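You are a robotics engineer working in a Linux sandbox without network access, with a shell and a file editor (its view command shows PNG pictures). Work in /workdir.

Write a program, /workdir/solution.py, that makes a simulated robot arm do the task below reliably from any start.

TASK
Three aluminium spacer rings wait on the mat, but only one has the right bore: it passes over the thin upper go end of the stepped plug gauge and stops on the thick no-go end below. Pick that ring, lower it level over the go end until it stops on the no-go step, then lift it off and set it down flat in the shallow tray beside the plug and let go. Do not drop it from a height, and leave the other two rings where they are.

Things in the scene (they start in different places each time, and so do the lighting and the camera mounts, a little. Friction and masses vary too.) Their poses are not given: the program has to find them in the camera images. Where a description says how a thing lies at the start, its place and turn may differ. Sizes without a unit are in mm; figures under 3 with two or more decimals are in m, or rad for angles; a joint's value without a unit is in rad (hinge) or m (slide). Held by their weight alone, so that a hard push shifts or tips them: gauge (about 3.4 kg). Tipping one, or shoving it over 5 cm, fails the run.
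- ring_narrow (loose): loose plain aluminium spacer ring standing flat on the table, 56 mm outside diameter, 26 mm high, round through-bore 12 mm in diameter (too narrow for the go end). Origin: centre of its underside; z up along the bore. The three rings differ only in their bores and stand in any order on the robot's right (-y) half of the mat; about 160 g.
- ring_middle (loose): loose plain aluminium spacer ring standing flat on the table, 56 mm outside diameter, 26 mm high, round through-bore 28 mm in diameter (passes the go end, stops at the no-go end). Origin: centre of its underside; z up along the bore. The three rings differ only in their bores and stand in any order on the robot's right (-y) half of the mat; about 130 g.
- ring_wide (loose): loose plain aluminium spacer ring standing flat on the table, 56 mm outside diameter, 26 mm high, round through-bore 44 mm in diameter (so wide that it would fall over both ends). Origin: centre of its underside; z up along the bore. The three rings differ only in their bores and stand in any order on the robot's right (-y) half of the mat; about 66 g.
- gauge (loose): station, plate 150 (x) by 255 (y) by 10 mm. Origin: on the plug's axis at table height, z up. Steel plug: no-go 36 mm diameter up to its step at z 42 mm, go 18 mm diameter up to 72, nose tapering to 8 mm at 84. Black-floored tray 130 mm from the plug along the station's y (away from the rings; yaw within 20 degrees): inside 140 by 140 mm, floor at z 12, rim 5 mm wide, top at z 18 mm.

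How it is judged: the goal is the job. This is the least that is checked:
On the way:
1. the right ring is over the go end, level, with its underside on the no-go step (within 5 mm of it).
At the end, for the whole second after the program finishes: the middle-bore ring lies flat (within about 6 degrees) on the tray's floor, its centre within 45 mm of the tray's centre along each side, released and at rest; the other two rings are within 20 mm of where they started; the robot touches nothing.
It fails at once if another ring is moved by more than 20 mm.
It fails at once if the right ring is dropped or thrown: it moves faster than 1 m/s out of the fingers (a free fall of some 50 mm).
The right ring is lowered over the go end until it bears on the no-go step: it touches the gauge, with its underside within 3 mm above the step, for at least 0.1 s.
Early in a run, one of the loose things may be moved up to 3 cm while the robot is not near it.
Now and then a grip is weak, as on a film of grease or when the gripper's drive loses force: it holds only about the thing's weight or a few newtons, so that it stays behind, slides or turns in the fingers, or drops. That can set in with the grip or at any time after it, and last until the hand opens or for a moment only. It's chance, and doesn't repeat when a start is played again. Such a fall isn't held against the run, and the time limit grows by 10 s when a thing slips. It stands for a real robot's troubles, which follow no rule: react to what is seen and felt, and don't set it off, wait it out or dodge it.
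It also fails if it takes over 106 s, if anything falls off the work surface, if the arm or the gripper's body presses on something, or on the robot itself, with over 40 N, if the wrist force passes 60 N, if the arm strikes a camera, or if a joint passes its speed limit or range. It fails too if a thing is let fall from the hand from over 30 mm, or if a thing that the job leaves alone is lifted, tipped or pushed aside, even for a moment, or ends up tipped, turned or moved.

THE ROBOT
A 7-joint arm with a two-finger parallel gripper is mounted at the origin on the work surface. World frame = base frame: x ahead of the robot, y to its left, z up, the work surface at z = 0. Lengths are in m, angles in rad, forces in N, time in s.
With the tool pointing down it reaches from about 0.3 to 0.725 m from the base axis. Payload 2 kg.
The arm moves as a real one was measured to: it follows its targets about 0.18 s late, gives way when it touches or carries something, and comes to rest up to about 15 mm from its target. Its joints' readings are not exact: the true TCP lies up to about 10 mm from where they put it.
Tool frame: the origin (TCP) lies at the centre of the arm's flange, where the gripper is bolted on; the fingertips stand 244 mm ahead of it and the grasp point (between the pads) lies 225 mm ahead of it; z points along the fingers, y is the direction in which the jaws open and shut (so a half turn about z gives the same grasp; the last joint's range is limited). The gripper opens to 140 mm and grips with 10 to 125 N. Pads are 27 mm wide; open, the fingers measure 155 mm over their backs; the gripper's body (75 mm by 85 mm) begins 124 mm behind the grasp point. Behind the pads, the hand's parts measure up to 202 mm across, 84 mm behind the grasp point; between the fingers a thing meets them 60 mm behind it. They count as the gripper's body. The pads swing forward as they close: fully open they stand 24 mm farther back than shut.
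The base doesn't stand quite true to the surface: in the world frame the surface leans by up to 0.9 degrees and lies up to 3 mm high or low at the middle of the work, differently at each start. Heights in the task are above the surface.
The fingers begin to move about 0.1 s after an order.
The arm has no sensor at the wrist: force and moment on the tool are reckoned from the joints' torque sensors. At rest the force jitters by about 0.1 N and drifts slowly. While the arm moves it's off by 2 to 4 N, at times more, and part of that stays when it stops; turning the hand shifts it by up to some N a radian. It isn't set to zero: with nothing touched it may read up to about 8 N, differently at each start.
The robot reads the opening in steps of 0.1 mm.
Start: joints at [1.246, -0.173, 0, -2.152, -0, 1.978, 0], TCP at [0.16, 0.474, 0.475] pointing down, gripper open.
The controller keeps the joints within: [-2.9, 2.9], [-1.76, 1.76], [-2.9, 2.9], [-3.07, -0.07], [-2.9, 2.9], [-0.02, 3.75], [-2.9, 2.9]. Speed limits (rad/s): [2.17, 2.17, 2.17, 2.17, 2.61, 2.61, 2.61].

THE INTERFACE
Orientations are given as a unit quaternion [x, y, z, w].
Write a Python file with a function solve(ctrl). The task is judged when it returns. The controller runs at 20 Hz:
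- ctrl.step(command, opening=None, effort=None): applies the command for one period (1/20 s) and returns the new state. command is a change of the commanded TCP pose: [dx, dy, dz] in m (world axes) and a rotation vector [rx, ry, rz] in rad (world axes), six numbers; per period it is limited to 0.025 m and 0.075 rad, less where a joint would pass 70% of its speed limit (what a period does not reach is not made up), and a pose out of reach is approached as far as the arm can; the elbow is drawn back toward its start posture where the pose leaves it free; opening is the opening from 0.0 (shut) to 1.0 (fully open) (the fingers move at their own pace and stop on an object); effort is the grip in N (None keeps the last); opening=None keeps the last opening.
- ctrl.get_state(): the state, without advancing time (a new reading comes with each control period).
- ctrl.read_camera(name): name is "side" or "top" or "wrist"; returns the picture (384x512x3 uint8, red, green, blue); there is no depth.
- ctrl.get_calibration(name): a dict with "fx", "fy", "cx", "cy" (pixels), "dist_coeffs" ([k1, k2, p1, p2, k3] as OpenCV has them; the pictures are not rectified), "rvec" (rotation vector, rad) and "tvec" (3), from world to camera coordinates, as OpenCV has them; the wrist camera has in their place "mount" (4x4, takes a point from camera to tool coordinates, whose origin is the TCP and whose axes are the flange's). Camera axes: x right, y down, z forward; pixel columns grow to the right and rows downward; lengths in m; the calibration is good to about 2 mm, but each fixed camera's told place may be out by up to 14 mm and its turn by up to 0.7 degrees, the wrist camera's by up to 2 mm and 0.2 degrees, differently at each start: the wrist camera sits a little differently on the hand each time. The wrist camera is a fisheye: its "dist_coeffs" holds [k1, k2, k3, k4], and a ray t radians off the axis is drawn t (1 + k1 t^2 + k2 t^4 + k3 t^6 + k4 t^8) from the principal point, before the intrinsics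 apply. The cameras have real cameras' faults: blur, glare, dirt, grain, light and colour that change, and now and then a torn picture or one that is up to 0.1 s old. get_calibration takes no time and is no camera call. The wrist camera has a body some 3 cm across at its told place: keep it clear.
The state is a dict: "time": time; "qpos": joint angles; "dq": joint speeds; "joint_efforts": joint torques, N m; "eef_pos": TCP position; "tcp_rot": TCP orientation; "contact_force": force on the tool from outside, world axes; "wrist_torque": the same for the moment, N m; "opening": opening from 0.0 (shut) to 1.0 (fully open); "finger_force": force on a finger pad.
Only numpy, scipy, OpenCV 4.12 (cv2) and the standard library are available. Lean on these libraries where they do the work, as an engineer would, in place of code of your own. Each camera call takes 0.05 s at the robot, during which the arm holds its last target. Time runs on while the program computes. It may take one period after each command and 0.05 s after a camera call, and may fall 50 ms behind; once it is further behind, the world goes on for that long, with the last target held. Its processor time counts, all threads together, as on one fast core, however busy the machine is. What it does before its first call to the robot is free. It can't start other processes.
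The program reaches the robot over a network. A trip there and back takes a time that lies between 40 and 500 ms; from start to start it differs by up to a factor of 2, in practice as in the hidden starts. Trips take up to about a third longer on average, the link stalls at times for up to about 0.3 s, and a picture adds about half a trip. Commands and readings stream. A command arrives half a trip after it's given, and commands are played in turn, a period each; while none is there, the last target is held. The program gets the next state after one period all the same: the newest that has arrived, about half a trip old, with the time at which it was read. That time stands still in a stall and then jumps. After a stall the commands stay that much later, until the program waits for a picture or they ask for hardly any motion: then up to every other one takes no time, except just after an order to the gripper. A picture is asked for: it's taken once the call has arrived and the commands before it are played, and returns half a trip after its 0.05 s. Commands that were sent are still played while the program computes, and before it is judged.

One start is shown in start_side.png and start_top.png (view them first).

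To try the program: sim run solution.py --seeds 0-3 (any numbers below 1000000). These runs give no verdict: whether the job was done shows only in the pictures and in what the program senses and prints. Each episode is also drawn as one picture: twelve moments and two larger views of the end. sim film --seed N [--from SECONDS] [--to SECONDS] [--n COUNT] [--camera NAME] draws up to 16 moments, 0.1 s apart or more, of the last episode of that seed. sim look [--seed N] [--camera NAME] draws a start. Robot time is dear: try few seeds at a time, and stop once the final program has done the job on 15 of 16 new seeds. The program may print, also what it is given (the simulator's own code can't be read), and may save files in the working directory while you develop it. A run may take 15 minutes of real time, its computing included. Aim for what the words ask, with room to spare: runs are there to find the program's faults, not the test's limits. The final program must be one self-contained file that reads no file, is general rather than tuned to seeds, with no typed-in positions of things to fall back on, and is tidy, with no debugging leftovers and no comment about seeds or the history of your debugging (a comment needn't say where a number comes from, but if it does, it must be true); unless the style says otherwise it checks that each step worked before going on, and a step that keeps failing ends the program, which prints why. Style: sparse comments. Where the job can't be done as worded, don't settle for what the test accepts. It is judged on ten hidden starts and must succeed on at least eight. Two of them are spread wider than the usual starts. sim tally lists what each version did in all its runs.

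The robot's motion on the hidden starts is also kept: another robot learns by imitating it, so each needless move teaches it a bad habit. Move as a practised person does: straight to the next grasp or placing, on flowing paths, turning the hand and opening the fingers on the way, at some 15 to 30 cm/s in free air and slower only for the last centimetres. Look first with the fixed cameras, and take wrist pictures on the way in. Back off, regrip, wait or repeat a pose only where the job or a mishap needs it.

```bash
cd /workdir; ls -la; sim --help; nproc; python3 -V
```

View /workdir/start_side.png

View /workdir/start_top.png

```text
total 356
drwxr-xr-x  3 agent agent   4096 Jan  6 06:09 .
drwxr-xr-x 23 root  root    4096 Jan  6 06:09 ..
drwxr-xr-x  2 agent agent   4096 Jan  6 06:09 pics
-rw-r--r--  1 agent agent 194978 Jan  1  1970 start_side.png
-rw-r--r--  1 agent agent 154384 Jan  1  1970 start_top.png
usage: sim [-h] {run,look,film,tally} ...

positional arguments:
  {run,look,film,tally}

options:
  -h, --help            show this help message and exit
4
Python 3.13.15
```

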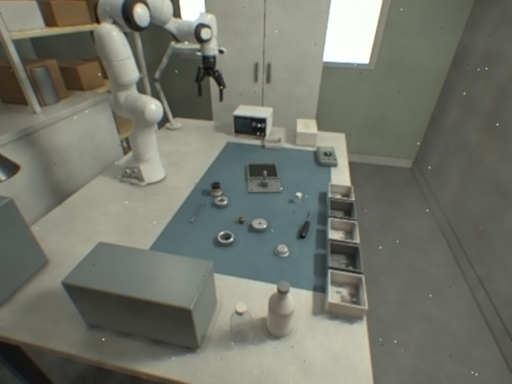

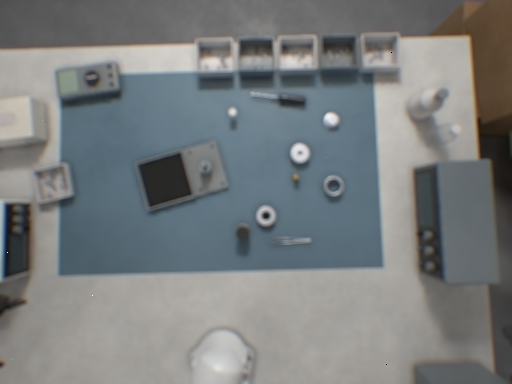

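```bash
cd /workdir; for c in run look film tally; do sim $c --help; done; ls pics; python3 -c "import numpy, scipy, cv2; print(numpy.__version__, scipy.__version__, cv2.__version__)"; pip list 2>/dev/null
```

```bash
cd /workdir; python3 -c "
import cv2
a=cv2.imread('start_top.png'); cv2.imwrite('/tmp/a.png',cv2.resize(a[60:290,110:400],None,fx=4,fy=4,interpolation=cv2.INTER_CUBIC))
a=cv2.imread('start_side.png'); cv2.imwrite('/tmp/b.png',cv2.resize(a[130:300,140:350],None,fx=5,fy=5,interpolation=cv2.INTER_CUBIC))"
```

View /tmp/a.png

View /tmp/b.png

```text
usage: sim run [-h] [--seeds SEEDS] [--film] program

positional arguments:
  program

options:
  -h, --help     show this help message and exit
  --seeds SEEDS
  --film
usage: sim look [-h] [--seed SEED] [--camera CAMERA]

options:
  -h, --help       show this help message and exit
  --seed SEED
  --camera CAMERA
usage: sim film [-h] [--seed SEED] [--from START] [--to STOP] [--n N]
                [--camera CAMERA]

options:
  -h, --help       show this help message and exit
  --seed SEED
  --from START
  --to STOP
  --n N
  --camera CAMERA
usage: sim tally [-h] [program]

positional arguments:
  program

options:
  -h, --help  show this help message and exit
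2.3.5 1.16.1 4.12.0
```

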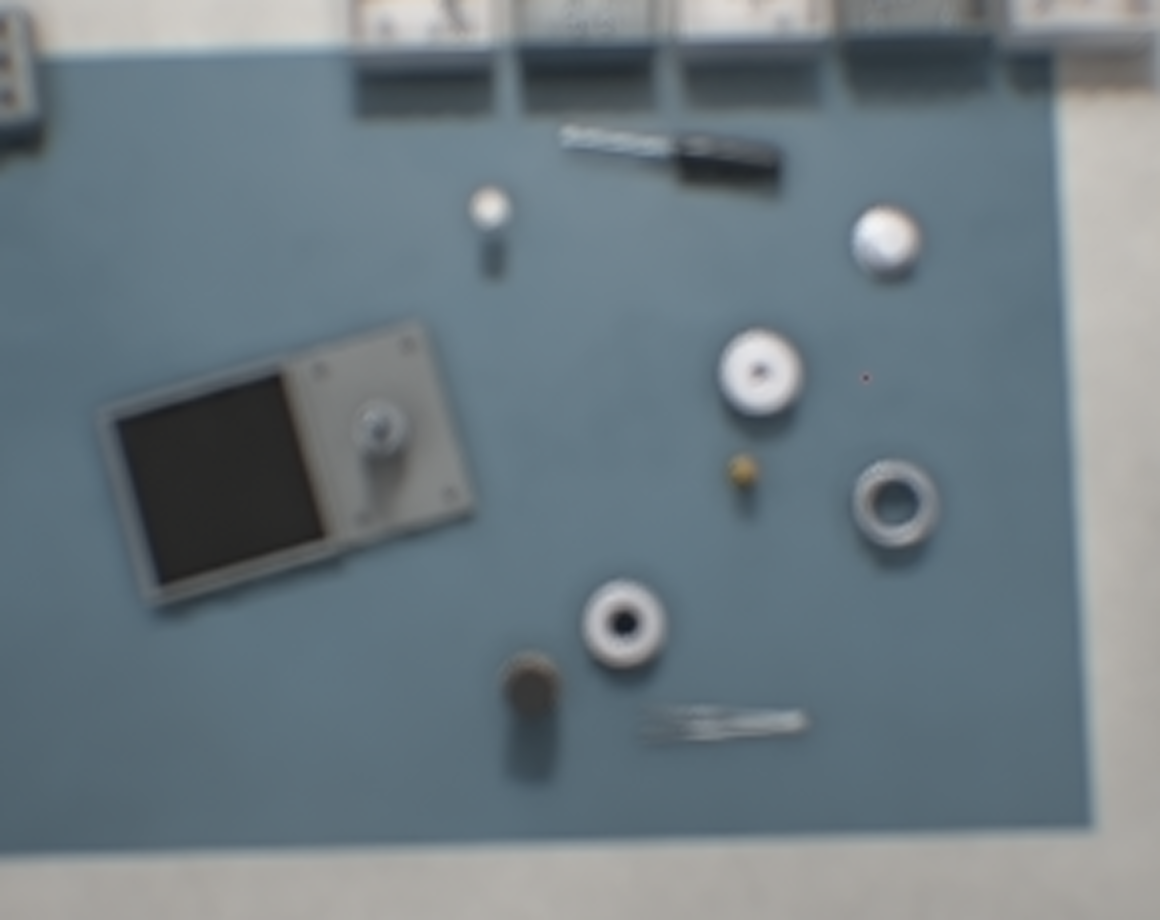

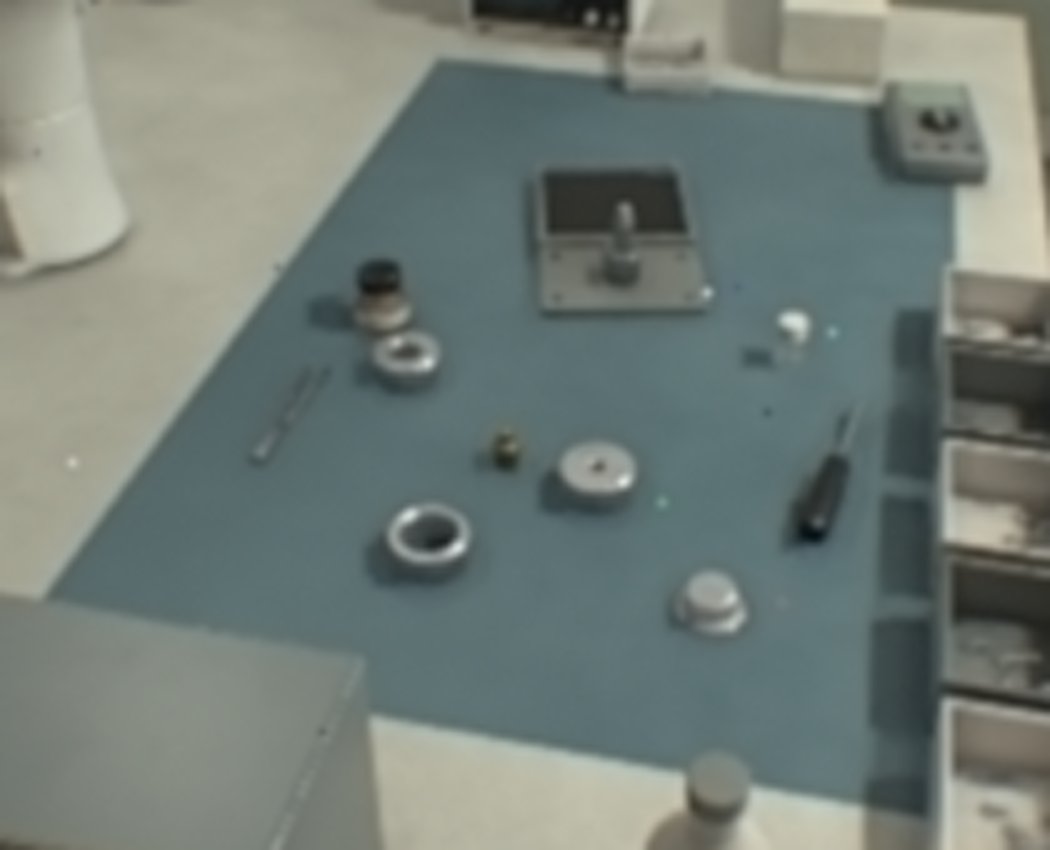

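```bash
cd /workdir; time sim look --seed 1; sim look --seed 1 --camera wrist; sim look --seed 2 --camera top; ls -la pics
```

```text
picture: /workdir/pics/look_1.png
picture: /workdir/pics/look_2.png
picture: /workdir/pics/look_3.png
total 792
drwxr-xr-x 2 agent agent   4096 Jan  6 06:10 .
drwxr-xr-x 3 agent agent   4096 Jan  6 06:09 ..
-rw-r--r-- 1 agent agent 207801 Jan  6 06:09 look_1.png
-rw-r--r-- 1 agent agent 228276 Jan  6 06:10 look_2.png
-rw-r--r-- 1 agent agent 363319 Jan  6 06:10 look_3.png

real	0m6.669s
user	0m0.039s
sys	0m0.008s
```

View /workdir/pics/look_1.png

View /workdir/pics/look_2.png

View /workdir/pics/look_3.png

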